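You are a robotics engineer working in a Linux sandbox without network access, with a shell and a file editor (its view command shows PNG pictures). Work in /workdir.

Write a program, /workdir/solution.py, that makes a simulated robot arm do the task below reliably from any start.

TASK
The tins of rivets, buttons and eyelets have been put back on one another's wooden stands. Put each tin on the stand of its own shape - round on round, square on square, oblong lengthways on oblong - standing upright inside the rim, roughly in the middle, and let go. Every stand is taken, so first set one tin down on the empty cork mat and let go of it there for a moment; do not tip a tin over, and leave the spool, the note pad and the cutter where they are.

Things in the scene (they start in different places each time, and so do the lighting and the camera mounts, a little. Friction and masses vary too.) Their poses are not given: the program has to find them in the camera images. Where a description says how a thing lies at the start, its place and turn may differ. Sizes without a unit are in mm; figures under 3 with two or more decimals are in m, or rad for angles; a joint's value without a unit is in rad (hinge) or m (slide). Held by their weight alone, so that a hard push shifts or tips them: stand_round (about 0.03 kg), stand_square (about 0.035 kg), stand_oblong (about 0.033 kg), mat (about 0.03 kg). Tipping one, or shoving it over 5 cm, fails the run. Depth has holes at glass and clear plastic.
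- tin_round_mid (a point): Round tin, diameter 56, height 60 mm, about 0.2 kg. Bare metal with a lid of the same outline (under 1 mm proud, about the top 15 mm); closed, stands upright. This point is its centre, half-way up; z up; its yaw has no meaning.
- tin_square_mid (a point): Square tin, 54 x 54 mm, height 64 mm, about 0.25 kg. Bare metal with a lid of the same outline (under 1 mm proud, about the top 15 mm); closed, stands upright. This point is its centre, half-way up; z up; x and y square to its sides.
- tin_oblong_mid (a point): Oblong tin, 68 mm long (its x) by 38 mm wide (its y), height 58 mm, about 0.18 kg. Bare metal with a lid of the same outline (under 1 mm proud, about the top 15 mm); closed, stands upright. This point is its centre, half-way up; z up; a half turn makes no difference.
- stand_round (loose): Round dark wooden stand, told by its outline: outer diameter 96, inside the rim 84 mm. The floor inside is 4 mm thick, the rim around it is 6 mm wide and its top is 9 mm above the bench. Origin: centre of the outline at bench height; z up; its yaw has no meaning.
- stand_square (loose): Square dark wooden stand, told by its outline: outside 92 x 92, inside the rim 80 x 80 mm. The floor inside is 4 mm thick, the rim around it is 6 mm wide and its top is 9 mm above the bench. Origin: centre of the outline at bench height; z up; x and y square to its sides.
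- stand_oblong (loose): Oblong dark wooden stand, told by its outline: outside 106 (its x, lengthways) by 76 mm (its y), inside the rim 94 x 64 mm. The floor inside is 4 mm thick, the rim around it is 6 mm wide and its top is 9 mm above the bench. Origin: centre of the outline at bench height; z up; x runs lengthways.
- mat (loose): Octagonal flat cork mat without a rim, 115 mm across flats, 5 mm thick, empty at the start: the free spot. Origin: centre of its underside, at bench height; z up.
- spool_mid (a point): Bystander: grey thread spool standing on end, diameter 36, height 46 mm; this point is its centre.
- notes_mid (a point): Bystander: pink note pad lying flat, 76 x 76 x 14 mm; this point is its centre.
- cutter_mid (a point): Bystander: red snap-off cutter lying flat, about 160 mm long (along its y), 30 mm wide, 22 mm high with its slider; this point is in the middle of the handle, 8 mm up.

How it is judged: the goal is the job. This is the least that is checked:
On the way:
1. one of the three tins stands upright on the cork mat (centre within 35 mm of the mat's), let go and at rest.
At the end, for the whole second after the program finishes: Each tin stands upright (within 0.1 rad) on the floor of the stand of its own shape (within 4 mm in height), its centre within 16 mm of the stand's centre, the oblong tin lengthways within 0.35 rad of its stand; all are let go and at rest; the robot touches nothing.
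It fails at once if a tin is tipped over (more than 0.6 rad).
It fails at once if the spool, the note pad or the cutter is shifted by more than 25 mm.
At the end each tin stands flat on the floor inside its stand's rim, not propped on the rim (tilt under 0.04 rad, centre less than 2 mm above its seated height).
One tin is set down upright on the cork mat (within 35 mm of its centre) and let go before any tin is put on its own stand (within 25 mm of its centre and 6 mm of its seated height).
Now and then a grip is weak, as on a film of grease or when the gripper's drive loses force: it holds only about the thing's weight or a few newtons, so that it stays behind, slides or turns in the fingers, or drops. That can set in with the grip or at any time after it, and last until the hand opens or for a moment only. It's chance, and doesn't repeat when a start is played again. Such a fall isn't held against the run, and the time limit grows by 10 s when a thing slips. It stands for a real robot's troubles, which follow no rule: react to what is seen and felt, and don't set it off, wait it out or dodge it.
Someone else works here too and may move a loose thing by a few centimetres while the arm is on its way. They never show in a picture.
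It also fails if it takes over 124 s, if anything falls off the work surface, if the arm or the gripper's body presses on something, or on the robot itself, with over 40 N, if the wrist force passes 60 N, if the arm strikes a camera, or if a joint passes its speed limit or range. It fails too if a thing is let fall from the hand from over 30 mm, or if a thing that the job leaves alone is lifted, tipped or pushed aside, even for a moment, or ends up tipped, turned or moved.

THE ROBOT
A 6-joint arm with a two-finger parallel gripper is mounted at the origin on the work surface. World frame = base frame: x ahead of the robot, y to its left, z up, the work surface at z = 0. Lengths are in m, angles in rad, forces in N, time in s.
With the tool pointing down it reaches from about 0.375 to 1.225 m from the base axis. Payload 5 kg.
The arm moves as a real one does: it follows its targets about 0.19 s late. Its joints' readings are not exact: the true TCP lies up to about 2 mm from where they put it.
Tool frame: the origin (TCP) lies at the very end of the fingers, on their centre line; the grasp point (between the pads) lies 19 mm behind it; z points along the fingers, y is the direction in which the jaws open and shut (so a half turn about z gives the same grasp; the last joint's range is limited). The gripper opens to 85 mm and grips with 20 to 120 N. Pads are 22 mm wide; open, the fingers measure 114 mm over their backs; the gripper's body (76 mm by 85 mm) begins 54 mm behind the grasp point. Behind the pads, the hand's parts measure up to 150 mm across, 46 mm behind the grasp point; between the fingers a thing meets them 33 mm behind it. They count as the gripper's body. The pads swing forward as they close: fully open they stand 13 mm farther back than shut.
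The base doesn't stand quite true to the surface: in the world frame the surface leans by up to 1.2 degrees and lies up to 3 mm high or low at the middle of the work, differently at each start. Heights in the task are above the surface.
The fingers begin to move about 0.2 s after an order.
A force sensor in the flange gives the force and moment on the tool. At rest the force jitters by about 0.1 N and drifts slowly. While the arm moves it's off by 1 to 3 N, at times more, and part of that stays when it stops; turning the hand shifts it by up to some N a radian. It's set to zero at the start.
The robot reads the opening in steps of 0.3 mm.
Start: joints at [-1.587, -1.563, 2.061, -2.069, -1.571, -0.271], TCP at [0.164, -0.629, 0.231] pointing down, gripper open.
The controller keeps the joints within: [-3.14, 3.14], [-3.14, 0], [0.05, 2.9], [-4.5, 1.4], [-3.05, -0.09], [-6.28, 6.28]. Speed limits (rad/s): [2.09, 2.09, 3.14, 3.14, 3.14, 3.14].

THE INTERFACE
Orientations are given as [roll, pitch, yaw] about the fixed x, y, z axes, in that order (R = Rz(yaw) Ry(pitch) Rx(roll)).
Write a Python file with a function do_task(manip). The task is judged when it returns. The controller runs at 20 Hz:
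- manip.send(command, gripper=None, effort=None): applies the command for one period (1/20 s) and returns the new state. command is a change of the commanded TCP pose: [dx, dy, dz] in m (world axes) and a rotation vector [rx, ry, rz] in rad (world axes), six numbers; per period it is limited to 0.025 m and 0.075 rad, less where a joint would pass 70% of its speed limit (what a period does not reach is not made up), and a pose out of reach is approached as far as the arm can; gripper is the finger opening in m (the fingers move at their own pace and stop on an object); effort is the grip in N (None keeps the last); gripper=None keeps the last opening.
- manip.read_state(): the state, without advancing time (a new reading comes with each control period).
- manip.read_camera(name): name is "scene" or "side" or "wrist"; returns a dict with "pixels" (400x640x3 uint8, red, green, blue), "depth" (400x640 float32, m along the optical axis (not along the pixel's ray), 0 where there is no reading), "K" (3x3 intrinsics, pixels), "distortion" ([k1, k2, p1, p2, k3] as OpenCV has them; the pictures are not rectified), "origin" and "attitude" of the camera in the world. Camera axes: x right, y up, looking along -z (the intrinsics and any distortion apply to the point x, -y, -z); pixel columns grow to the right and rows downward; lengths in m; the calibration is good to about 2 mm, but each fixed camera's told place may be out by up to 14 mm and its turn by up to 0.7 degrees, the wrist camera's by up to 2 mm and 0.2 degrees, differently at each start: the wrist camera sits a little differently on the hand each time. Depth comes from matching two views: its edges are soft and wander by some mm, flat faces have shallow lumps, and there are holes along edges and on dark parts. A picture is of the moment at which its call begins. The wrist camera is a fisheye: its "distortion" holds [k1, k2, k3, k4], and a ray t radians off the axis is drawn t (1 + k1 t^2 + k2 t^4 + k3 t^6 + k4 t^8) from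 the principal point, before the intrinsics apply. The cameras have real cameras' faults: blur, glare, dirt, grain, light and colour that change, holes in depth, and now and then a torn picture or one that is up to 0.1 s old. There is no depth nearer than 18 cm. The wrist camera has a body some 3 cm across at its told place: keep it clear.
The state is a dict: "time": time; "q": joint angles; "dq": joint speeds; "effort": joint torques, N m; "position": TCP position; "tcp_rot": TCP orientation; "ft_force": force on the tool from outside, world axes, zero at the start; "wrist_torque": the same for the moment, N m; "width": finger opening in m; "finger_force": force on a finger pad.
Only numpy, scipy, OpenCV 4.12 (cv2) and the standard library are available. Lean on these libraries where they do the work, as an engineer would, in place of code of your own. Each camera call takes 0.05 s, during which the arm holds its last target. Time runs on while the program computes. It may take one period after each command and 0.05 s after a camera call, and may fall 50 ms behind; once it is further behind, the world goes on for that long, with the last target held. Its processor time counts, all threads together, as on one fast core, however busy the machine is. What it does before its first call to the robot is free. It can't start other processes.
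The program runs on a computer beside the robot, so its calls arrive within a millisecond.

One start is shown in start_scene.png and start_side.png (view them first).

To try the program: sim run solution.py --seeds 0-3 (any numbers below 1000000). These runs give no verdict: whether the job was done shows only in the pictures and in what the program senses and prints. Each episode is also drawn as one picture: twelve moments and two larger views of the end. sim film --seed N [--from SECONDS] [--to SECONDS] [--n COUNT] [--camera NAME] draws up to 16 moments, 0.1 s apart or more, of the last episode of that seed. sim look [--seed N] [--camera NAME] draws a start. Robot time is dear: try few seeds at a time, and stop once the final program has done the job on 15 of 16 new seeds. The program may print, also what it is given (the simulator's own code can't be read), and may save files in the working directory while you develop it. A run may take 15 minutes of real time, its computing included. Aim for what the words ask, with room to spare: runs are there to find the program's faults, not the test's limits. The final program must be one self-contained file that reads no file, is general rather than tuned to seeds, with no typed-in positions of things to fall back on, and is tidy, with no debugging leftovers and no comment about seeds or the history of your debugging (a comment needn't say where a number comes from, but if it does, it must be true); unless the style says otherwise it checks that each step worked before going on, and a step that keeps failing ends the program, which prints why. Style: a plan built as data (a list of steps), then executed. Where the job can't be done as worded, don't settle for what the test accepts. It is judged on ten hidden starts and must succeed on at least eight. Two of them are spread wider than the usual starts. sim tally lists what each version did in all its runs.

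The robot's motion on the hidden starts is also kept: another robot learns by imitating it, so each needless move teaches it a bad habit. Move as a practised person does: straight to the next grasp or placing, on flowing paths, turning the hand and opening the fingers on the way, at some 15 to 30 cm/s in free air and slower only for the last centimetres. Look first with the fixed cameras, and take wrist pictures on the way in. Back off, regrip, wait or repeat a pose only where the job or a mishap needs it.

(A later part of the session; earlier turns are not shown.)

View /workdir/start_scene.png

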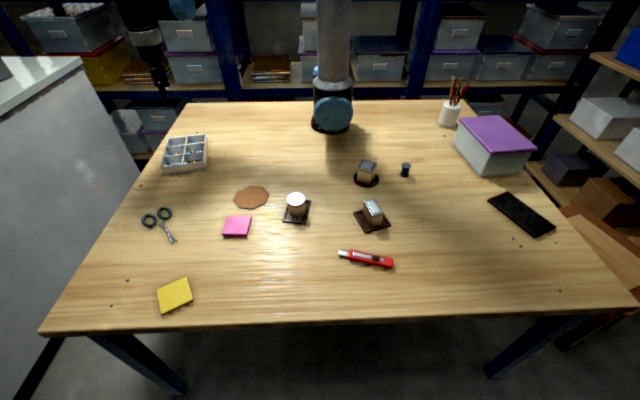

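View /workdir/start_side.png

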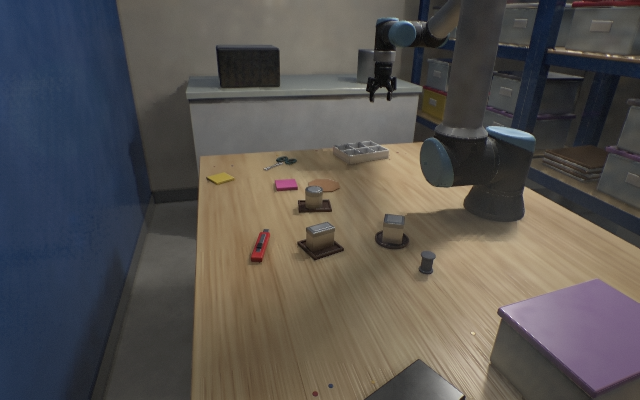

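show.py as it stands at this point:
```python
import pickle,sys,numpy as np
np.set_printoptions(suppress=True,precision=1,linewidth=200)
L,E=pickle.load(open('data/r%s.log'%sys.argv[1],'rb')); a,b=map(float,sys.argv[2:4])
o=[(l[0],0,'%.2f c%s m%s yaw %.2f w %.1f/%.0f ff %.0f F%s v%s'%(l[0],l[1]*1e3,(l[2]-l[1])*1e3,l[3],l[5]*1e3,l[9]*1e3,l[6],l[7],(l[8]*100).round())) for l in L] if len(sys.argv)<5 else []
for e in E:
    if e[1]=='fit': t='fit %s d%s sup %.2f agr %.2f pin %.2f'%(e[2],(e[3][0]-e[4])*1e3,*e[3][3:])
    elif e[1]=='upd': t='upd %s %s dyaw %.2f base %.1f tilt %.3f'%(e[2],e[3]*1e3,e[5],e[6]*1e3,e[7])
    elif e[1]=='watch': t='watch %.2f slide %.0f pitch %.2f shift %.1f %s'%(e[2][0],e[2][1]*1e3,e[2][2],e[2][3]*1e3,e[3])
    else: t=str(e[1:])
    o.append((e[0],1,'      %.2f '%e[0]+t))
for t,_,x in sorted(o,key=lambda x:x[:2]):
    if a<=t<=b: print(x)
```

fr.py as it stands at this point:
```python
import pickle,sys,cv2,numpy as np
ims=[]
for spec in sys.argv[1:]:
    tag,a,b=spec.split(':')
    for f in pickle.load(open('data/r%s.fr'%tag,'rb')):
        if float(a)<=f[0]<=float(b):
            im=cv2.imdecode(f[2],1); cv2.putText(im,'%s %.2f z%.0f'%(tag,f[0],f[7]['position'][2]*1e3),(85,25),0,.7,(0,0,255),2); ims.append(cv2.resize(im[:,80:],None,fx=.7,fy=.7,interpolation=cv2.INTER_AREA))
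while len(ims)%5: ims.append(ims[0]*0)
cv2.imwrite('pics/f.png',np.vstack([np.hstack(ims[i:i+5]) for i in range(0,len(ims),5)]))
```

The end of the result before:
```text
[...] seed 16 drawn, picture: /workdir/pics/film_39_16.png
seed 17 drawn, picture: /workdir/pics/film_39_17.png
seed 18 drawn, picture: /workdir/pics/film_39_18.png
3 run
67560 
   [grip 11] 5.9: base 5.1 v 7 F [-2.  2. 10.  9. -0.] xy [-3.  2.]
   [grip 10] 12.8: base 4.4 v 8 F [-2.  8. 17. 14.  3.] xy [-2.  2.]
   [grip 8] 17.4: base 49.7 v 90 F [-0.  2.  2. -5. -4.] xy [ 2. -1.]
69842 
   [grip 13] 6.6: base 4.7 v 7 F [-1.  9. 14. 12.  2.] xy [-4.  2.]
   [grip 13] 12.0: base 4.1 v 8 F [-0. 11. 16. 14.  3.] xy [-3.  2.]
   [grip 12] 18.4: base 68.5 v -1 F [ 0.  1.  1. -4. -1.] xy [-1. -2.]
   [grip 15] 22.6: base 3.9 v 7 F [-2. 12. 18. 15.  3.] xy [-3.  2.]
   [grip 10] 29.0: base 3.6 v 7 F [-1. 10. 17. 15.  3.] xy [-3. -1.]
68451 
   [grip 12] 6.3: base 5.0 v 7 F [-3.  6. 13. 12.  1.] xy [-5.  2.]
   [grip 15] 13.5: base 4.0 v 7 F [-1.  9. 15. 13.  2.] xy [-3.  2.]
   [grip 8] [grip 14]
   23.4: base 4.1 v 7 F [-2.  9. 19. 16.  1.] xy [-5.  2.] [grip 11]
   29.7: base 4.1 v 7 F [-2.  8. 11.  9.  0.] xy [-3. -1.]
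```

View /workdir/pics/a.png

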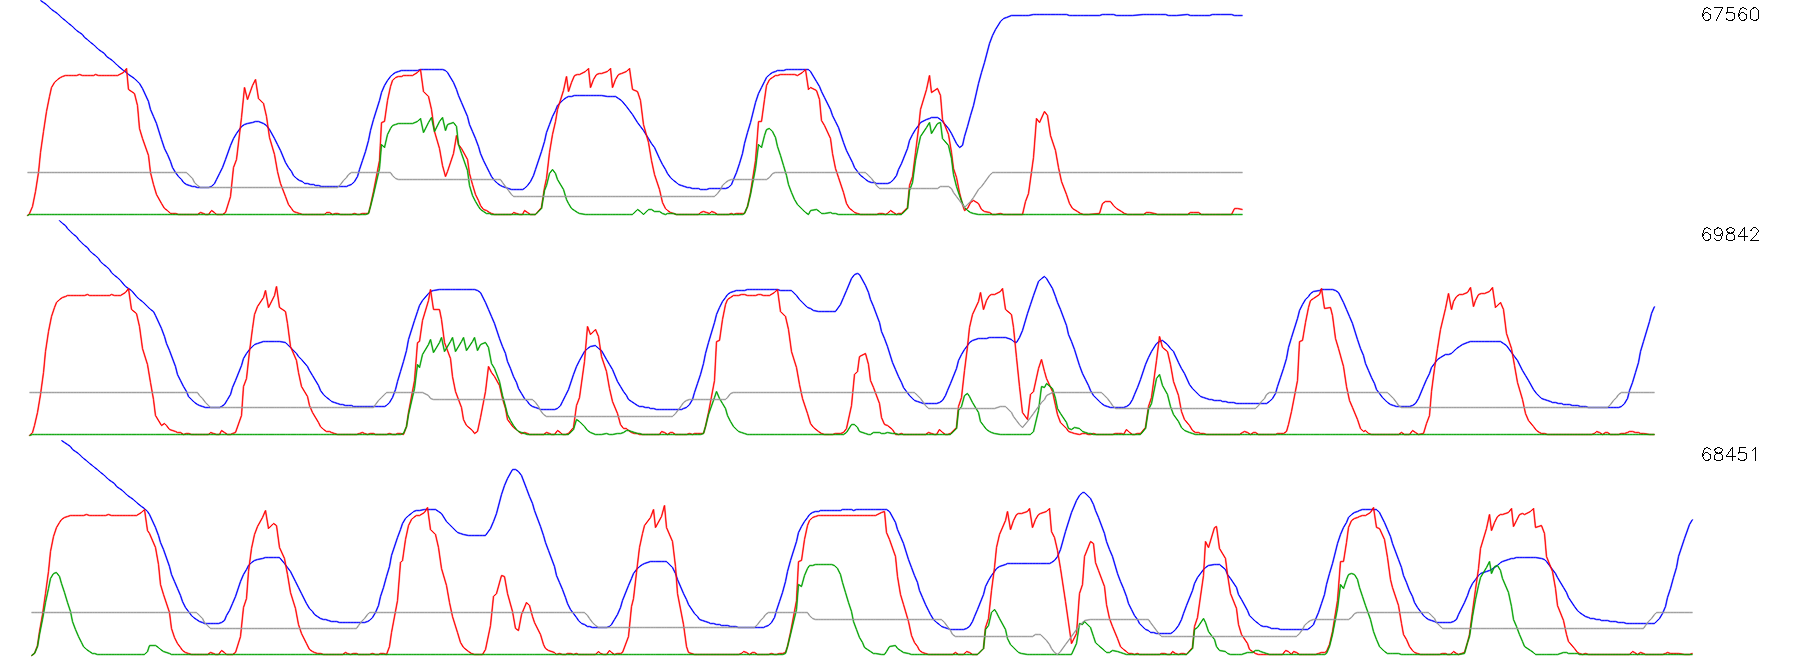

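```bash
cd /workdir; python3 show.py 67560 17.4 19.5 e; python3 show.py 68451 7.2 9.2 e; python3 fr.py 67560:16.7:19.5
```

View /workdir/pics/f.png

```text
      17.79 fit square tin d[96.9 26.7] sup 0.05 agr 0.69 pin -0.00
      17.99 fit square tin d[78.9 46.1] sup 0.16 agr 0.68 pin 0.00
      18.19 fit square tin d[78.3 49.7] sup 0.23 agr 0.51 pin 0.04
      18.39 fit square tin d[78.8 47.7] sup 0.24 agr 0.46 pin 0.05
      18.59 fit square tin d[-3.7 -7.5] sup 0.21 agr 0.43 pin 0.02
      18.79 fit square tin d[-4.8 -7.2] sup 0.25 agr 0.50 pin 0.06
      18.99 fit square tin d[-4.3 -7. ] sup 0.32 agr 0.46 pin 0.12
      19.19 fit square tin d[-1.1 -9.1] sup 0.41 agr 0.41 pin 0.19
      19.39 fit square tin d[-1.  -9.4] sup 0.39 agr 0.39 pin 0.19
      7.22 fit square tin d[-1.4 -0.9] sup 0.70 agr 0.79 pin 0.33
      7.22 upd square tin [692.6 -38. ] dyaw 0.01 base 5.0 tilt 0.007
      7.22 fit mat d[-0.5  0.2] sup 0.65 agr 0.89 pin 0.27
      7.22 upd mat [693.8 -37.2] dyaw -0.00 base 0.0 tilt 0.000
      7.22 ('done', 'check', 'square tin')
      7.72 fit round tin d[-56.  -6.] sup 0.00 agr 0.00 pin 0.00
      7.92 fit round tin d[-30.2  24.7] sup 0.14 agr 0.61 pin 0.01
      8.12 fit round tin d[-31.5  26. ] sup 0.32 agr 0.73 pin 0.09
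      8.32 fit round tin d[-30.7  26.2] sup 0.36 agr 0.65 pin 0.10
      8.53 fit round tin d[-30.3  26.4] sup 0.34 agr 0.60 pin 0.08
      8.72 fit round tin d[-30.   26.9] sup 0.38 agr 0.64 pin 0.07
      8.93 fit round tin d[38.3 26.9] sup 0.38 agr 0.59 pin 0.10
      9.12 fit round tin d[37.8 26.9] sup 0.62 agr 0.71 pin 0.27
      9.12 upd round tin [421.6 -18. ] dyaw 0.00 base 3.7 tilt 0.005
```

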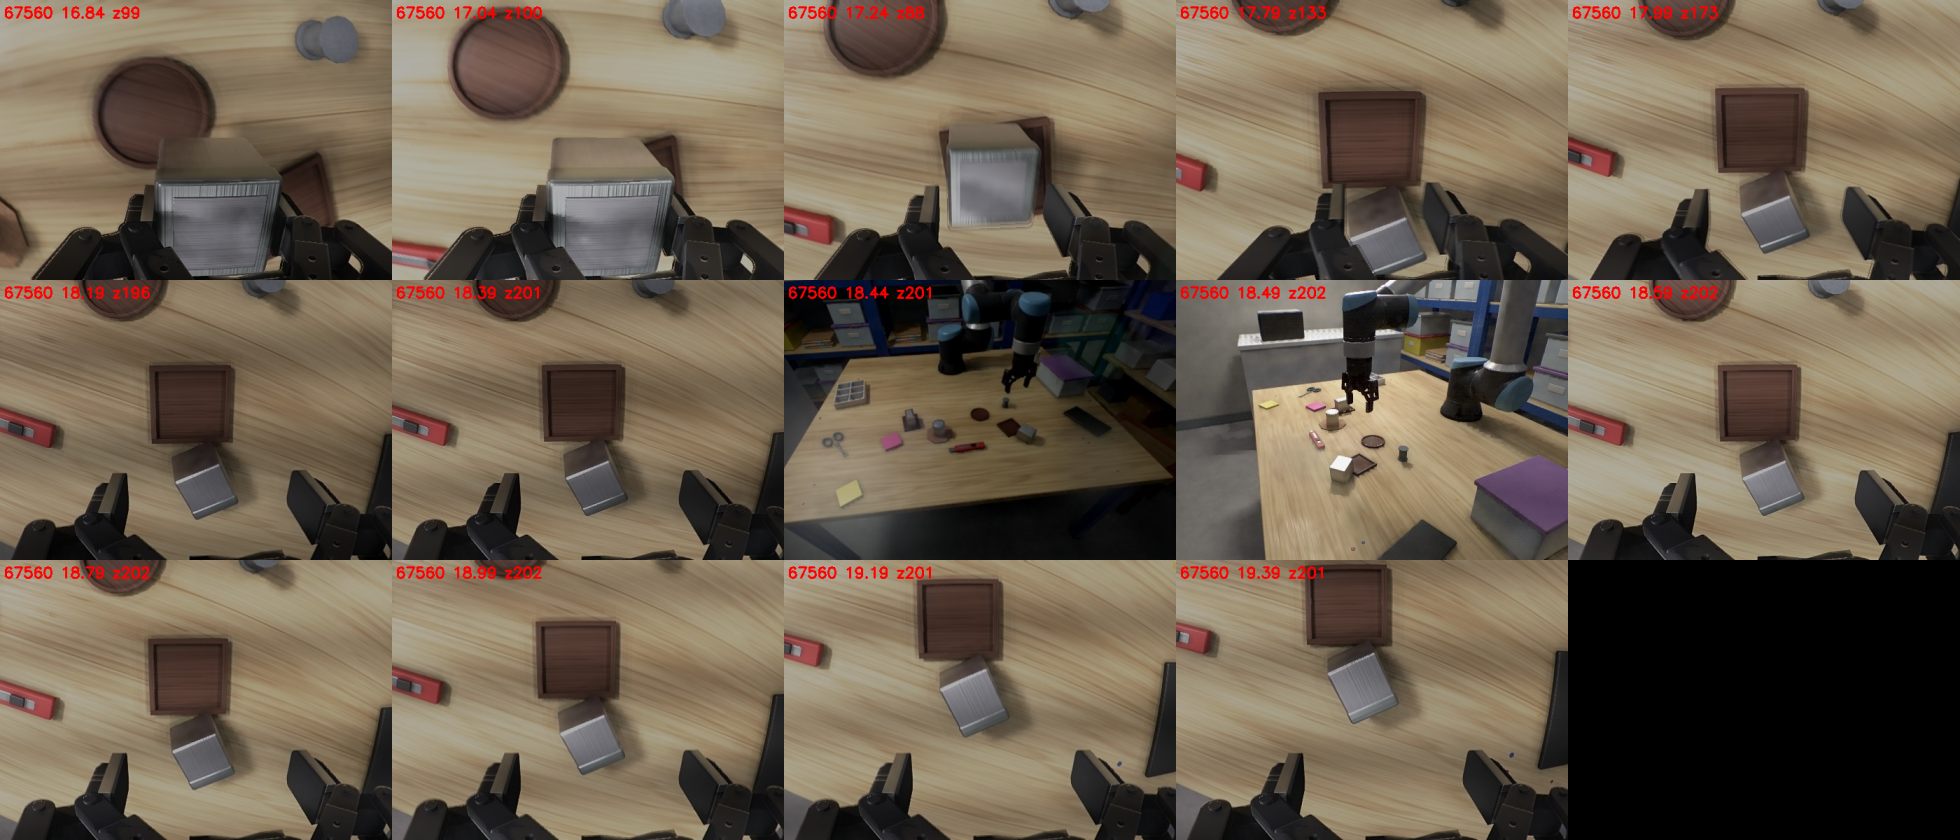

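```bash
cd /workdir; sed -n '1,/^class Job/p' solution.py; awk 'length>120{print FILENAME": "FNR": "length}' solution.py; cat > t10.py <<'E'
import pickle,glob
from solution import *
import solution as S
for fn in sorted(glob.glob('data/st_*')):
    s,fr=pickle.load(open(fn,'rb')); o=[]
    for sel in (fr[:2],fr[2:4],fr[:1],fr[1:2]):
        got=[]
        def mx(x,key=None):
            x=list(x)
            if isinstance(x[0],list): got.extend(sorted(map(key,x))[-2:])
            return max(x,key=key)
        S.max=lambda *a,**k: mx(a[0],**k) if len(a)==1 else max(*a,**k)
        p=find_pairs([View(f,Lens(f),np.zeros(3),.045) for f in sel]); o.append('%s %.2f'%(p[0][0].shape.form[:2]+str(np.round(p[0][1].xy[1],1)),got[1]-got[0]))
    print(o)
E
python3 t10.py
```

```text
"""Put each tin on the stand of its own shape, using the cork mat as the free spot.

The fixed cameras give the layout, from which the plan is built as a list of steps.
The wrist camera refines each target on the way in, watches the tin in the hand and
checks each placing on the way out.

Positions are bench coordinates: world x and y, and the height above the bench.
"""
import itertools
from collections import Counter, deque, namedtuple
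from dataclasses import dataclass

import cv2
import numpy as np
from scipy.spatial.transform import Rotation

cv2.setNumThreads(1)


class Failure(Exception):
    """The job cannot go on."""


class Mishap(Exception):
    """One attempt at a step went wrong; the step may be tried again."""


# ---------------------------------------------------------------- the things

@dataclass(frozen=True)
class Shape:
    role: str           # tin, stand or mat
    form: str           # round, square, oblong or octagon
    length: float
    width: float
    height: float
    seat: float = 0.0   # height at which a tin stands on it

    def __str__(self):
        return "mat" if self.role == "mat" else f"{self.form} {self.role}"

    @property
    def period(self):
        """The smallest turn that leaves the outline as it was; 0 if any turn does."""
        return {"round": 0.0, "octagon": np.pi / 4, "square": np.pi / 2, "oblong": np.pi}[self.form]

    @property
    def radius(self):
        boxy = self.form in ("square", "oblong")
        return np.hypot(self.length, self.width) / 2 if boxy else self.length / 2

    def outline(self, yaw=0.0):
        """48 points round the outline and their outward normals."""
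        sides = {"round": 48, "octagon": 8}.get(self.form, 4)
        side, place = np.divmod(np.arange(48), 48 // sides)
        angle = side * 2 * np.pi / sides
        normal = np.c_[np.cos(angle), np.sin(angle)]
        along = ((place + 0.5) * sides / 24 - 1) * np.tan(np.pi / sides) * 0.94
        points = (normal + along[:, None] * normal @ turn(np.pi / 2).T) * [self.length / 2, self.width / 2]
        return points @ turn(yaw).T, normal @ turn(yaw).T


FORMS = ("round", "square", "oblong")
TINS = {"round": Shape("tin", "round", 0.056, 0.056, 0.060),
        "square": Shape("tin", "square", 0.054, 0.054, 0.064),
        "oblong": Shape("tin", "oblong", 0.068, 0.038, 0.058)}
STANDS = {"round": Shape("stand", "round", 0.096, 0.096, 0.009, 0.004),
          "square": Shape("stand", "square", 0.092, 0.092, 0.009, 0.004),
          "oblong": Shape("stand", "oblong", 0.106, 0.076, 0.009, 0.004)}
MAT = Shape("mat", "octagon", 0.115, 0.115, 0.005, 0.005)
LID = 0.001             # a lid stands this much proud of its tin


@dataclass(eq=False)
class Thing:
    """What is believed about one tin, stand or mat."""
    shape: Shape
    xy: np.ndarray
    yaw: float
    base: float = 0.0   # height of its underside
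    tilt: float = 0.0

    @property
    def top(self):
        return self.base + self.shape.height

    def ring(self, margin, height):
        """Points on its outline, grown by a margin, at a height."""
        points, normals = self.shape.outline(self.yaw)
        return np.c_[self.xy + points + margin * normals, np.full(len(points), height)]

    def update(self, seen):
        """Take in a new sighting: averaged if it agrees with the old belief, else as it is."""
        turned = wrap(seen.yaw - self.yaw, self.shape.period)
        share = 0.5 if distance(seen.xy, self.xy) < 0.003 and abs(turned) < 0.06 else 1.0
        self.xy, self.yaw = self.xy + share * (seen.xy - self.xy), self.yaw + share * turned
        self.base, self.tilt = seen.base, seen.tilt


def turn(angle):
    c, s = np.cos(angle), np.sin(angle)
    return np.array([[c, -s], [s, c]])


def wrap(angle, period):
    return (angle + period / 2) % period - period / 2 if period else 0.0


def distance(a, b):
    return float(np.hypot(a[0] - b[0], a[1] - b[1]))


def bench_frame(plane, xy):
    """Rotation and shift from bench to world coordinates, for the plane z = ax + by + c near xy."""
    normal = np.array([-plane[0], -plane[1], 1.0])
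    rot = Rotation.from_rotvec(np.cross([0, 0, 1], normal / np.linalg.norm(normal))).as_matrix()
    return rot, np.r_[xy, plane @ np.r_[xy, 1]] - rot @ np.r_[xy, 0]


# ---------------------------------------------------------------- pictures

WORK_AREA = np.array([[0.15, -0.55], [0.95, 0.55]])   # the part of the bench that is searched
CAMERA_RISE = 0.143                                   # the wrist camera's height over the TCP
LID_RANGE = 0.043                                     # it has depth on a lid with the TCP this far above,
BENCH_RANGE = 0.052                                   # and on the bench round a held tin from this height
HAND_ROW = 255                                        # the fingers show below this row of a wrist picture

Fit = namedtuple("Fit", "xy yaw score support agreement pinned")


class Lens:
    """A camera's optics, in OpenCV's camera axes."""

    def __init__(self, frame):
        self.K = np.array(frame["K"], float)
        self.D = np.array(frame["distortion"], float)
        self.fisheye = len(self.D) == 4
        self.model = cv2.fisheye if self.fisheye else cv2
        rows, cols = frame["depth"].shape
        grid = np.stack(np.meshgrid(np.arange(1.5, cols, 4), np.arange(1.5, rows, 4)), -1)
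        rays = self.model.undistortPoints(grid.reshape(-1, 1, 2), self.K, self.D).reshape(grid.shape)
        rays = cv2.resize(rays.astype(np.float32), (cols, rows))
        self.rays = np.dstack([rays, np.ones((rows, cols), np.float32)])

    def project(self, points):
        zero = np.zeros(3)
        return self.model.projectPoints(points.reshape(-1, 1, 3), zero, zero, self.K, self.D)[0].reshape(-1, 2)

    def plane_map(self, corner, step_u, step_v, size):
        """The pixels that show a flat grid, as maps for cv2.remap."""
        warp = np.linalg.inv(np.c_[step_u, step_v, corner])
        return self.model.initUndistortRectifyMap(self.K, self.D, warp, np.eye(3), size, cv2.CV_32FC1)


class View:
    """One picture, levelled on the bench that its own depth shows."""

    def __init__(self, frame, lens, plane, slack):
        self.lens, self.pixels, self.depth = lens, frame["pixels"], frame["depth"]
        self.world_rot = Rotation.from_euler("xyz", frame["attitude"]).as_matrix() * [1, -1, -1]
        self.world_origin = np.array(frame["origin"], float)
        self.plane, self.sees_bench = self._fit_bench(plane, slack)
        rot, shift = bench_frame(self.plane, self.world_origin[:2])
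        self.rot, self.origin = rot.T @ self.world_rot, rot.T @ (self.world_origin - shift)
        self.valid = self.depth > 0
        self.height = self.depth * (lens.rays @ self.rot[2].astype(np.float32)) + np.float32(self.origin[2])
        self.hidden = np.zeros(self.depth.shape, np.uint8)   # what covers the bench without giving depth
        if lens.fisheye:
            self.hidden[HAND_ROW:] = 1

    def _fit_bench(self, guess, slack):
        depth = self.depth[2::6, 2::6]
        points = (self.lens.rays[2::6, 2::6] * depth[..., None])[depth > 0] @ self.world_rot.T + self.world_origin
        if not self.lens.fisheye:
            points = points[in_work_area(points)]
        basis = np.c_[points[:, :2], np.ones(len(points))]
        plane, near = guess, np.abs(points[:, 2] - basis @ guess) < slack
        for _ in range(7):
            if near.sum() < 600:
                return guess, False
            plane = np.linalg.solve(basis[near].T @ basis[near], basis[near].T @ points[near, 2])
            error = np.abs(points[:, 2] - basis @ plane)
            near = error < 3 * np.median(error[near])
        return (plane, True) if np.hypot(*plane[:2]) < 0.06 else (guess, False)

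    def points(self, mask):
        """Bench coordinates of the chosen pixels that have a depth."""
        mask = mask & self.valid
        return (self.lens.rays[mask] * self.depth[mask][:, None]) @ self.rot.T + self.origin

    def pixels_of(self, points):
        return self.lens.project((points - self.origin) @ self.rot)

    def _fill(self, image, points):
        return cv2.fillConvexPoly(image, cv2.convexHull(np.round(self.pixels_of(points)).astype(np.int32)), 1)

    def hide(self, tin):
        self._fill(self.hidden, np.vstack([tin.ring(0.003, tin.base), tin.ring(0.003, tin.top)]))

    def lid_mask(self, tin):
        return self._fill(np.zeros_like(self.hidden), tin.ring(-0.005, tin.top)) > 0


def in_work_area(points):
    return np.all((points[:, :2] > WORK_AREA[0]) & (points[:, :2] < WORK_AREA[1]), axis=1)


class EdgeMap:
    """A top-down map of the edges that a tin, a stand or the mat would show around a place.

    Each cell holds the outward direction of an edge (at most of unit length) and whether it is in view.
    """

    def __init__(self, view, role, top, centre, reach, cell=0.002):
        thickness = {"tin": 0.004, "stand": STANDS["round"].height, "mat": MAT.height}[role]
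        level = top - thickness / 2
        half = int((reach + (0.05 if role == "tin" else 0.08)) / cell)
        self.cell, self.centre, self.reach = cell, np.array(centre), reach
        self.corner = self.centre - half * cell
        self.blur = 0.002 if view.lens.fisheye else 0.003
        # Seen aslant, a thing's outline is drawn out along the line of sight.
        self.smear = (self.centre - view.origin[:2]) / (view.origin[2] - level) * thickness / 2
        maps = view.lens.plane_map((np.r_[self.corner, level] - view.origin) @ view.rot,
                                   view.rot[0] * cell, view.rot[1] * cell, (2 * half + 1,) * 2)
        height = cv2.remap(view.height, *maps, cv2.INTER_NEAREST)
        valid = cv2.remap(view.depth, *maps, cv2.INTER_NEAREST) > 0
        hidden = cv2.remap(view.hidden, *maps, cv2.INTER_NEAREST, borderValue=1) > 0
        clear = valid | ~hidden
        red, green, blue = cv2.split(np.log(cv2.remap(view.pixels, *maps, cv2.INTER_LINEAR).astype(np.float32) + 6))

        # A cue is (an image that is higher on the thing, where it is known, its usual contrast).
        if role == "tin" and view.lens.fisheye:
            lid = np.where(valid, np.clip((height - top) / 0.008 + 1.25, 0, 1), 0.5)
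            lid = np.where(valid, lid, np.maximum(lid, cv2.morphologyEx(lid, cv2.MORPH_CLOSE, np.ones((5, 5)))))
            cues = [(lid, clear, 0.3)]
        elif role == "tin":
            cues = [(blue - red, clear, 0.2)]
        else:
            low = cv2.dilate((valid & (height > 0.018)).astype(np.uint8), np.ones((3, 3))) == 0
            if role == "stand":
                cues = [(-(red + green + blue) / 3, clear & low, 0.35)]
            else:
                cues = [(red - 0.8 * green - 0.4 * blue, clear & low, 0.08)]
            if view.lens.fisheye:
                cues.append((np.clip(height / top, 0, 1), valid & low, 0.35))
        total = sum(self._edges(*cue) for cue in cues)
        self.field = np.dstack([total[..., :2] / np.maximum(np.hypot(total[..., :1], total[..., 1:2]), 1), total[..., 2] > 0])

    def _edges(self, image, known, contrast):
        sigma = self.blur / self.cell
        weight = cv2.GaussianBlur(known.astype(np.float32), (0, 0), sigma)
        smooth = cv2.GaussianBlur((image * known).astype(np.float32), (0, 0), sigma) / np.maximum(weight, 1e-3)
        dy, dx = np.gradient(smooth * np.float32(-sigma * np.sqrt(2 * np.pi)))
        size = np.sqrt(dx ** 2 + dy ** 2 + contrast ** 2)
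        return np.dstack([dx / size, dy / size, np.ones_like(dx)]) * (weight > 0.7)[..., None]

    def _outline(self, shape, yaw):
        points, normals = shape.outline(yaw)
        return points + np.tanh(4 * normals @ self.smear / (np.hypot(*self.smear) + 1e-9))[:, None] * self.smear, normals

    def find(self, shape, yaws=None, avoid=()):
        """The best fit of the shape's outline, keeping out of the (centre, radius) discs in avoid."""
        if yaws is None or not shape.period:
            yaws = np.arange(0, shape.period + 1e-6, 0.16)
        span = int(self.reach / self.cell)
        first = len(self.field) // 2 - span
        windows = np.lib.stride_tricks.sliding_window_view(
            np.ascontiguousarray(self.field.transpose(2, 0, 1)), (2 * span + 1,) * 2, axis=(1, 2))
        places = self.centre + self.cell * np.stack(np.meshgrid(*[np.arange(-span, span + 1)] * 2), -1)
        barred = sum(np.linalg.norm(places - xy, axis=-1) < radius for xy, radius in avoid)
        best = (-np.inf, None, None)
        for yaw in yaws:
            points, normals = self._outline(shape, yaw)
            u, v = (first + np.round(points / self.cell).astype(int)).T
            weights = np.r_[normals.T, np.full((1, len(u)), -0.25)].astype(np.float32)
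            scores = np.tensordot(weights, windows[:, v, u], 2) - 1000 * barred
            peak = np.unravel_index(np.argmax(scores), scores.shape)
            if scores[peak] > best[0]:
                best = (scores[peak], places[peak], yaw)
        return self._refine(shape, *best[1:])

    def _sample(self, points):
        grid = ((points - self.corner) / self.cell).astype(np.float32)
        return cv2.remap(self.field, grid, None, cv2.INTER_LINEAR)

    def _refine(self, shape, xy, yaw):
        offsets = np.linspace(-2.5, 2.5, 11) * self.blur
        for _ in range(3):
            points, normals = self._outline(shape, yaw)
            field = self._sample((xy + points)[:, None] + offsets[:, None] * normals[:, None])
            profile = np.maximum(np.einsum("ijk,ik->ij", field[..., :2], normals), 0) ** 4
            miss = profile @ offsets / (profile.sum(axis=1) + 1e-9)
            weight = profile.max(axis=1) / (1 + (miss / self.blur) ** 2)
            lever = (points[:, 0] * normals[:, 1] - points[:, 1] * normals[:, 0]) / shape.radius
            jacobian = np.c_[normals, lever * bool(shape.period)]
            step = np.linalg.solve(jacobian.T * weight @ jacobian + 0.1 * np.eye(3), jacobian.T @ (weight * miss))
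            xy, yaw = xy + step[:2], yaw + step[2] / shape.radius
        points, normals = self._outline(shape, yaw)
        field = self._sample((xy + points)[None])[0]
        match = np.maximum(np.sum(field[:, :2] * normals, axis=1), 0)
        support, in_view = np.mean(match ** 2), np.mean(field[:, 2])
        return Fit(xy, yaw, support - 0.15 * in_view, support, support / max(in_view, 0.01),
                   np.linalg.eigvalsh(normals.T * match ** 2 @ normals / len(match))[0])


# ---------------------------------------------------------------- the layout, from the fixed cameras

def tin_candidates(view):
    """Places where something of a tin's size and height stands."""
    points = view.points((view.height > 0.051) & (view.height < 0.15))
    points = points[in_work_area(points) & (np.hypot(points[:, 0], points[:, 1]) > 0.25)]
    cells = tuple(((points[:, :2] - WORK_AREA[0]) / 0.006).astype(int).T)
    grid = np.zeros((np.ptp(WORK_AREA, axis=0) / 0.006).astype(int) + 1, np.uint8)
< truncated lines 314-423 >
... picture taken at rest.

    The camera's sideways mounting error is read off the open hand: the inner edge of the left pad's tip.
    """
    axes = Rotation.from_euler("xyz", state["tcp_rot"]).as_matrix().T @ view.world_rot
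    tcp = (state["position"] - view.world_origin) @ view.world_rot
    errors = np.linspace(-0.004, 0.005, 91)
    x, y = np.meshgrid(np.linspace(-0.010, 0.005, 8), errors - state["width"] / 2)
    tip = np.dstack([x, y, np.full_like(x, -0.013)])
    pixels = view.lens.project(tcp + tip.reshape(-1, 3) @ axes).reshape(*x.shape, 2).astype(np.float32)
    beyond = cv2.remap(view.depth, pixels, None, cv2.INTER_NEAREST) > 0
    edges = errors[np.argmax(beyond, axis=0)[beyond.any(axis=0)]]
    return axes, tcp + (np.percentile(edges, 35) if len(edges) else 0.0) * axes[1]


class Hold:
    """A tin in the hand. Its silhouette in the wrist camera's depth shows whether it has slipped."""

    SLIPS = np.array(list(itertools.product(np.arange(-6, 37, 2), np.arange(-12, 12.1, 0.5)))) / 1000   # down, along

    def __init__(self, tin, arm):
        self.tin, self.width = tin, arm.state["width"]
        self.hang = arm.measured[2] - tin.base      # from the TCP down to the tin's underside
        self.slide, self.shift = 0.0, 0.0           # how far it has slipped down and along the pads
        self.reading = self.zero = None             # the latest slide as read, and what is read without one
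        self.askew = tin.tilt > 0.04                # it may hang lower than it seems
        self.misfits = 0                            # pictures in a row that did not show it upright
        self.axes, self.tcp = arm.hand
        points, normals = self._silhouette(-self.axes @ self.tcp)
        moves = self.SLIPS @ [[0, 0, 1], [1, 0, 0]]
        probes = moves[:, None, None] + points + np.array([-0.0006, 0.0006])[:, None, None] * normals
        pixels = arm.lenses["wrist"].project(self.tcp + probes.reshape(-1, 3) @ self.axes)
        self.probes = pixels.reshape(len(moves), -1, 2).astype(np.float32)   # just inside, then just outside

    def _silhouette(self, eye):
        """Points and normals, in the tool frame, on the edges where the depth shows the tin against the bench.

        These are the front of its bottom, one upright edge and that side of its lid; the other side lies
        in the depth camera's shadow.
        """
        shape = self.tin.shape
        points, normals = shape.outline()
        facing = np.sum(normals * (eye[:2] - points), axis=1) > 0
        bottom, lid = facing & (normals[:, 1] > -0.3), ~facing & (normals[:, 1] > 0.5) & (points[:, 0] > 0)
        rounding, bevel = (shape.radius, 0.0015) if shape.form == "round" else (0.004, 0.004)
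        angles = np.linspace(0, np.pi / 2, 30)
        outward = np.c_[np.cos(angles), np.sin(angles)]
        corner = np.array([shape.length, shape.width]) / 2 - rounding + rounding * outward
        edge = np.argmax((corner[:, 1] - eye[1]) / (eye[0] - corner[:, 0]))
        top = self.hang - shape.height
        lid_points = points[lid] + LID / 2 * normals[lid]
        lid_points = np.vstack([lid_points, (lid_points[1:] + lid_points[:-1]) / 2])
        levels = np.linspace(self.hang - 0.004, top + 0.004, 12)
        upright = corner[edge] + (levels < top + 0.015)[:, None] * LID * outward[edge]
        flat = np.vstack([points[bottom], upright, lid_points])
        levels = np.r_[np.full(bottom.sum(), self.hang - bevel), levels, np.full(len(lid_points), top + 0.001)]
        outward = np.vstack([normals[bottom], np.tile(outward[edge], (12, 1)), normals[lid], normals[lid][1:]])
        return np.c_[flat, levels], np.c_[outward, np.zeros(len(flat))]

    def watch(self, view):
        """Measure how far the tin has slipped, if the bench behind it gives depth."""
        depth, height, rays = (cv2.remap(image, self.probes, None, cv2.INTER_NEAREST)
                               for image in (view.depth, view.height, view.lens.rays))
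        below = (rays * depth[..., None] - self.tcp) @ self.axes[2] - self.hang - self.SLIPS[:, :1]
        inside, outside = np.split((depth > 0) & ((below > 0.006) | (height < 0.011)), 2, axis=1)
        if view.origin[2] - CAMERA_RISE < BENCH_RANGE or outside.mean(axis=1).max() < 0.65:
            return
        scores = outside.mean(axis=1) - 2 * inside.mean(axis=1)
        changes = np.abs(self.SLIPS - [self.reading or 0.0, self.shift])
        best = np.argmax(scores - np.minimum(changes, [0.006, 0.002]) @ [15, 80])    # on a near tie, the smaller slip
        self.misfits = 0 if scores[best] > 0.25 else self.misfits + 1
        if not self.misfits:
            self.reading, self.shift = self.SLIPS[best]
            if self.zero is None:
                self.zero = self.reading if self.reading < 0.003 else 0.0
            self.slide = max(self.reading - self.zero, 0.0)

    @property
    def unsure(self):
        return self.askew or self.misfits > 1

    @property
    def leeway(self):
        """How much earlier than expected it may touch down."""
        if self.unsure:
            return max(0.034 - self.slide, 0.008)
        return 0.002 if max(self.slide, abs(self.shift)) < 0.003 else 0.005

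    def pose(self, view):
        """Where the tin was when a picture was taken."""
        x, _, z = self.axes @ view.rot.T
        middle = view.origin + view.rot @ self.tcp + self.shift * x + (self.hang + self.slide) * z
        return Thing(self.tin.shape, middle[:2], np.arctan2(x[1], x[0]), middle[2])


# ---------------------------------------------------------------- the arm

PERIOD = 0.05
SPEED, ACCEL = 0.28, 0.7            # along the bench
RISE, LIFT_OFF, SINK, Z_ACCEL = 0.22, 0.15, 0.16, 0.9
CREEP = 0.007                       # the arm is stiff and lags, so it must touch down this slowly
SPIN, SPIN_ACCEL = 0.92, 3.0
MIN_RADIUS = 0.40                   # paths keep this far from the base axis
MAX_OPENING = 0.085
GRIP, WEAK_GRIP = 20.0, 13.0        # the force asked for, and the least that counts as a grip


def braking(gap, accel):
    """The signed speed from which a gap is closed with a soft stop."""
    ease = 0.08 * accel
    return np.sign(gap) * (np.sqrt(2 * accel * abs(gap) + ease ** 2) - ease)


def time_to_go(gap, speed, accel):
    return gap / speed + speed / (2 * accel) if gap > speed ** 2 / (2 * accel) else np.sqrt(2 * max(gap, 0) / accel)


def limited(vector, size):
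    return vector * min(1.0, size / (np.linalg.norm(vector) + 1e-12))


class Arm:
    """Moves the hand, square to the bench, with a velocity that carries over from goal to goal."""

    def __init__(self, manip):
        self.manip, self.lenses = manip, {}
        self.state = manip.read_state()
        self.sent_position = np.array(self.state["position"])
        self.sent_attitude = Rotation.from_euler("xyz", self.state["tcp_rot"])
        self.plane, self.seen_plane = np.zeros(3), np.zeros(3)
        self.yaw = self.state["tcp_rot"][2]
        self.velocity, self.spin = np.zeros(3), 0.0
        self.opening = MAX_OPENING
        self.lifts = deque(maxlen=8)     # recent upward forces on the tool
        self.owed = 0.0                  # time spent on a picture that the next step makes up
        self.last_picture = -1.0
        self.hand = hand_in_view(self.view("wrist"), self.state)
        self.plane = self.seen_plane
        self.position = self.measured

    @property
    def time(self):
        return self.state["time"]

    @property
    def measured(self):
        position = np.array(self.state["position"])
        rot, shift = bench_frame(self.plane, position[:2])
        return rot.T @ (position - shift)

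    @property
    def push(self):
        """The sudden rise in the upward force on the tool."""
        return self.state["ft_force"][2] - np.median(self.lifts) if self.lifts else 0.0

    def view(self, camera):
        frame = self.manip.read_camera(camera)
        self.state = self.manip.read_state()
        if camera not in self.lenses:
            self.lenses[camera] = Lens(frame)
        if camera != "wrist":
            return View(frame, self.lenses[camera], np.zeros(3), 0.045)
        view = View(frame, self.lenses[camera], self.seen_plane, 0.012 if self.seen_plane.any() else 0.04)
        if view.sees_bench and self.measured[2] > 0.065:
            self.seen_plane = view.plane
        self.last_picture = self.time
        return view

    def step(self, velocity=(0, 0, 0), spin=0.0, look=False):
        """One period towards the wanted velocity; with look, a wrist picture follows and is returned."""
        dt = PERIOD + max(self.owed, look * PERIOD / 2)
        self.owed = look * PERIOD / 2
        change = velocity - self.velocity
        self.velocity = limited(self.velocity + np.r_[limited(change[:2], 1.4 * ACCEL * dt),
                                                      limited(change[2:], 1.4 * Z_ACCEL * dt)], 0.3)
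        self.spin += float(limited(spin - self.spin, 1.4 * SPIN_ACCEL * dt))
        self.position = self.position + self.velocity * dt
        self.yaw += self.spin * dt
        ahead = np.r_[self.position[:2], 1]
        gap = self.seen_plane - self.plane
        self.plane = self.plane + gap / max(3, abs(gap @ ahead) / 0.0004, np.hypot(*gap[:2]) / 0.002)
        rot, shift = bench_frame(self.plane, self.position[:2])
        attitude = Rotation.from_matrix(rot) * Rotation.from_euler("xyz", [np.pi, 0, self.yaw])
        # What exceeds the controller's limits for one period is kept for the next.
        move = limited(rot @ self.position + shift - self.sent_position, 0.024)
        twist = limited((attitude * self.sent_attitude.inv()).as_rotvec(), 0.073)
        self.sent_position, self.sent_attitude = self.sent_position + move, Rotation.from_rotvec(twist) * self.sent_attitude
        self.lifts.append(self.state["ft_force"][2])
        self.state = self.manip.send(np.r_[move, twist], gripper=self.opening, effort=GRIP)
        return self.view("wrist") if look else None

    def halt(self, recoil=0.0004):
        """Stop just above the height the hand has reached, taking back what the command is ahead."""
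        self.position[2] = self.measured[2] + recoil
        self.velocity[:] = 0
        self.step()

    def has_landed(self, height):
        """Whether what the hand is lowering has touched down, or must have, as it would at this height."""
        sinking = -self.velocity[2]
        return sinking > 0 and (self.push > (3.5 if sinking < 0.02 else 7) or self.measured[2] < height - 0.003)

    def picture_due(self, interval):
        return self.time - self.last_picture > interval - 2.5 * PERIOD

    def is_over(self, xy, yaw):
        return distance(self.position, xy) < 0.005 and abs(yaw - self.yaw) < 0.08

    def steer(self, xy, yaw, height, cruise, floor, creep=0.0):
        """The velocity and spin for an arc to a goal: up, across near the cruising height, and down.

        floor gives the least height at which the hand may pass each of a row of points.
        Past the goal height the hand goes on down at the creep speed.
        """
        here, z = self.position[:2], self.position[2]
        path = np.linspace(here, xy, 40)
        radii = np.linalg.norm(path, axis=1)
        path *= np.maximum(1, min(MIN_RADIUS, radii[0], radii[-1]) / radii)[:, None]
        run = np.r_[0, np.cumsum(np.linalg.norm(np.diff(path, axis=0), axis=1))]
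        free, swing = run[-1], yaw - self.yaw

        if self.is_over(xy, yaw):
            climb = np.clip(braking(height - z, Z_ACCEL if height > z else Z_ACCEL / 2), -SINK, RISE)
            if creep:
                climb = min(climb, -creep)
        else:
            floors = floor(path)
            blocked = floors > z + 0.004 + 0.04 * max(self.velocity[2], 0)
            if blocked.any():
                free = run[max(np.argmax(blocked) - 1, 0)]
            left = max(time_to_go(run[-1] - 0.004, SPEED, ACCEL), time_to_go(abs(swing) - 0.07, SPIN, SPIN_ACCEL), PERIOD)
            lowest = max(floors.max(), min(height, cruise))
            glide = (z - lowest) / left
            if z > cruise + 0.002 or glide > 0.55 * SINK or (self.velocity[2] < -0.02 and glide > 0):
                climb = -min(SINK, glide, braking(max(z - height, 0), Z_ACCEL / 2))
                if z < lowest:
                    climb = min(RISE, braking(lowest - z, Z_ACCEL))
            else:
                climb = min(RISE, braking(max(cruise, lowest) - z, Z_ACCEL))
            if blocked[0]:
                swing = 0.0

        heading = path[min(np.searchsorted(run, 0.06), len(path) - 1)] - here
        across = heading / (np.linalg.norm(heading) + 1e-9) * min(SPEED, braking(free, ACCEL))
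        # The last joint turns for the base's swing as well as for the hand's.
        most_spin = min(SPIN, 1.4 - np.linalg.norm(self.velocity[:2]) / radii[0])
        return np.r_[across, climb], np.clip(braking(swing, SPIN_ACCEL), -most_spin, most_spin)


# ---------------------------------------------------------------- the job

GRASP_DEPTH = 0.037     # of the TCP below the tin's top
LOOK_HEIGHT = 0.145     # cruising height of the empty hand
STEP_TIME = 15.0        # after this long an attempt is given up
MAX_MISHAPS = 5         # per tin moved

Step = namedtuple("Step", "action tin spot")


def make_plan(pairs, mat, start):
    """The steps of the shortest round: one tin to the mat, each next onto the stand just freed."""
    stand_under = dict(pairs)
    tin_for = {stand: tin for tin in stand_under for stand in stand_under.values() if tin.shape.form == stand.shape.form}

    def moves_from(first):
        moves = [(first, mat)]
        while len(moves) < 4:
            freed = stand_under[moves[-1][0]]
            moves.append((tin_for[freed], freed))
        return moves

    def length(moves):
        stops = [start] + [thing.xy for move in moves for thing in move]
        stops[-2] = mat.xy
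        return sum(map(distance, stops, stops[1:]))

    moves = min(map(moves_from, stand_under), key=length)
    return [Step(action, tin, spot) for tin, spot in moves for action in ("pick", "place", "check")]


class Job:
solution.py: 247: 126
solution.py: 259: 121
solution.py: 609: 124
solution.py: 653: 122
solution.py: 685: 121
solution.py: 810: 123
['sq-0.2 0.55', 'sq-0.2 0.64', 'sq-0.2 0.33', 'sq-0.2 0.22']
['sq-0.3 0.90', 'sq-0.3 0.89', 'sq-0.3 0.58', 'sq-0.3 0.32']
['sq-0.2 0.72', 'sq-0.2 0.71', 'sq-0.2 0.16', 'sq-0.2 0.56']
['sq-0.0 1.04', 'sq-0.0 1.01', 'sq-0.0 0.58', 'sq-0.0 0.45']
['sq0.2 0.84', 'sq0.2 0.86', 'sq0.2 0.55', 'sq0.2 0.29']
['sq-0.2 0.93', 'sq-0.2 0.94', 'sq-0.2 0.47', 'sq-0.2 0.46']
['sq0.1 0.99', 'sq0.1 0.99', 'sq0.1 0.65', 'sq0.1 0.30']
['sq-0.1 0.47', 'sq-0.1 0.45', 'ob-0.1 0.06', 'sq-0.1 0.46']
['sq0.0 0.86', 'sq0.0 0.85', 'sq0.0 0.39', 'sq0.0 0.49']
['sq-0.0 0.65', 'sq-0.0 0.70', 'sq-0.0 0.23', 'sq-0.0 0.42']
['sq-0.2 0.97', 'sq-0.2 0.90', 'sq-0.2 0.48', 'sq-0.2 0.45']
['sq-0.1 0.81', 'sq-0.1 0.83', 'sq-0.1 0.56', 'sq-0.1 0.25']
```

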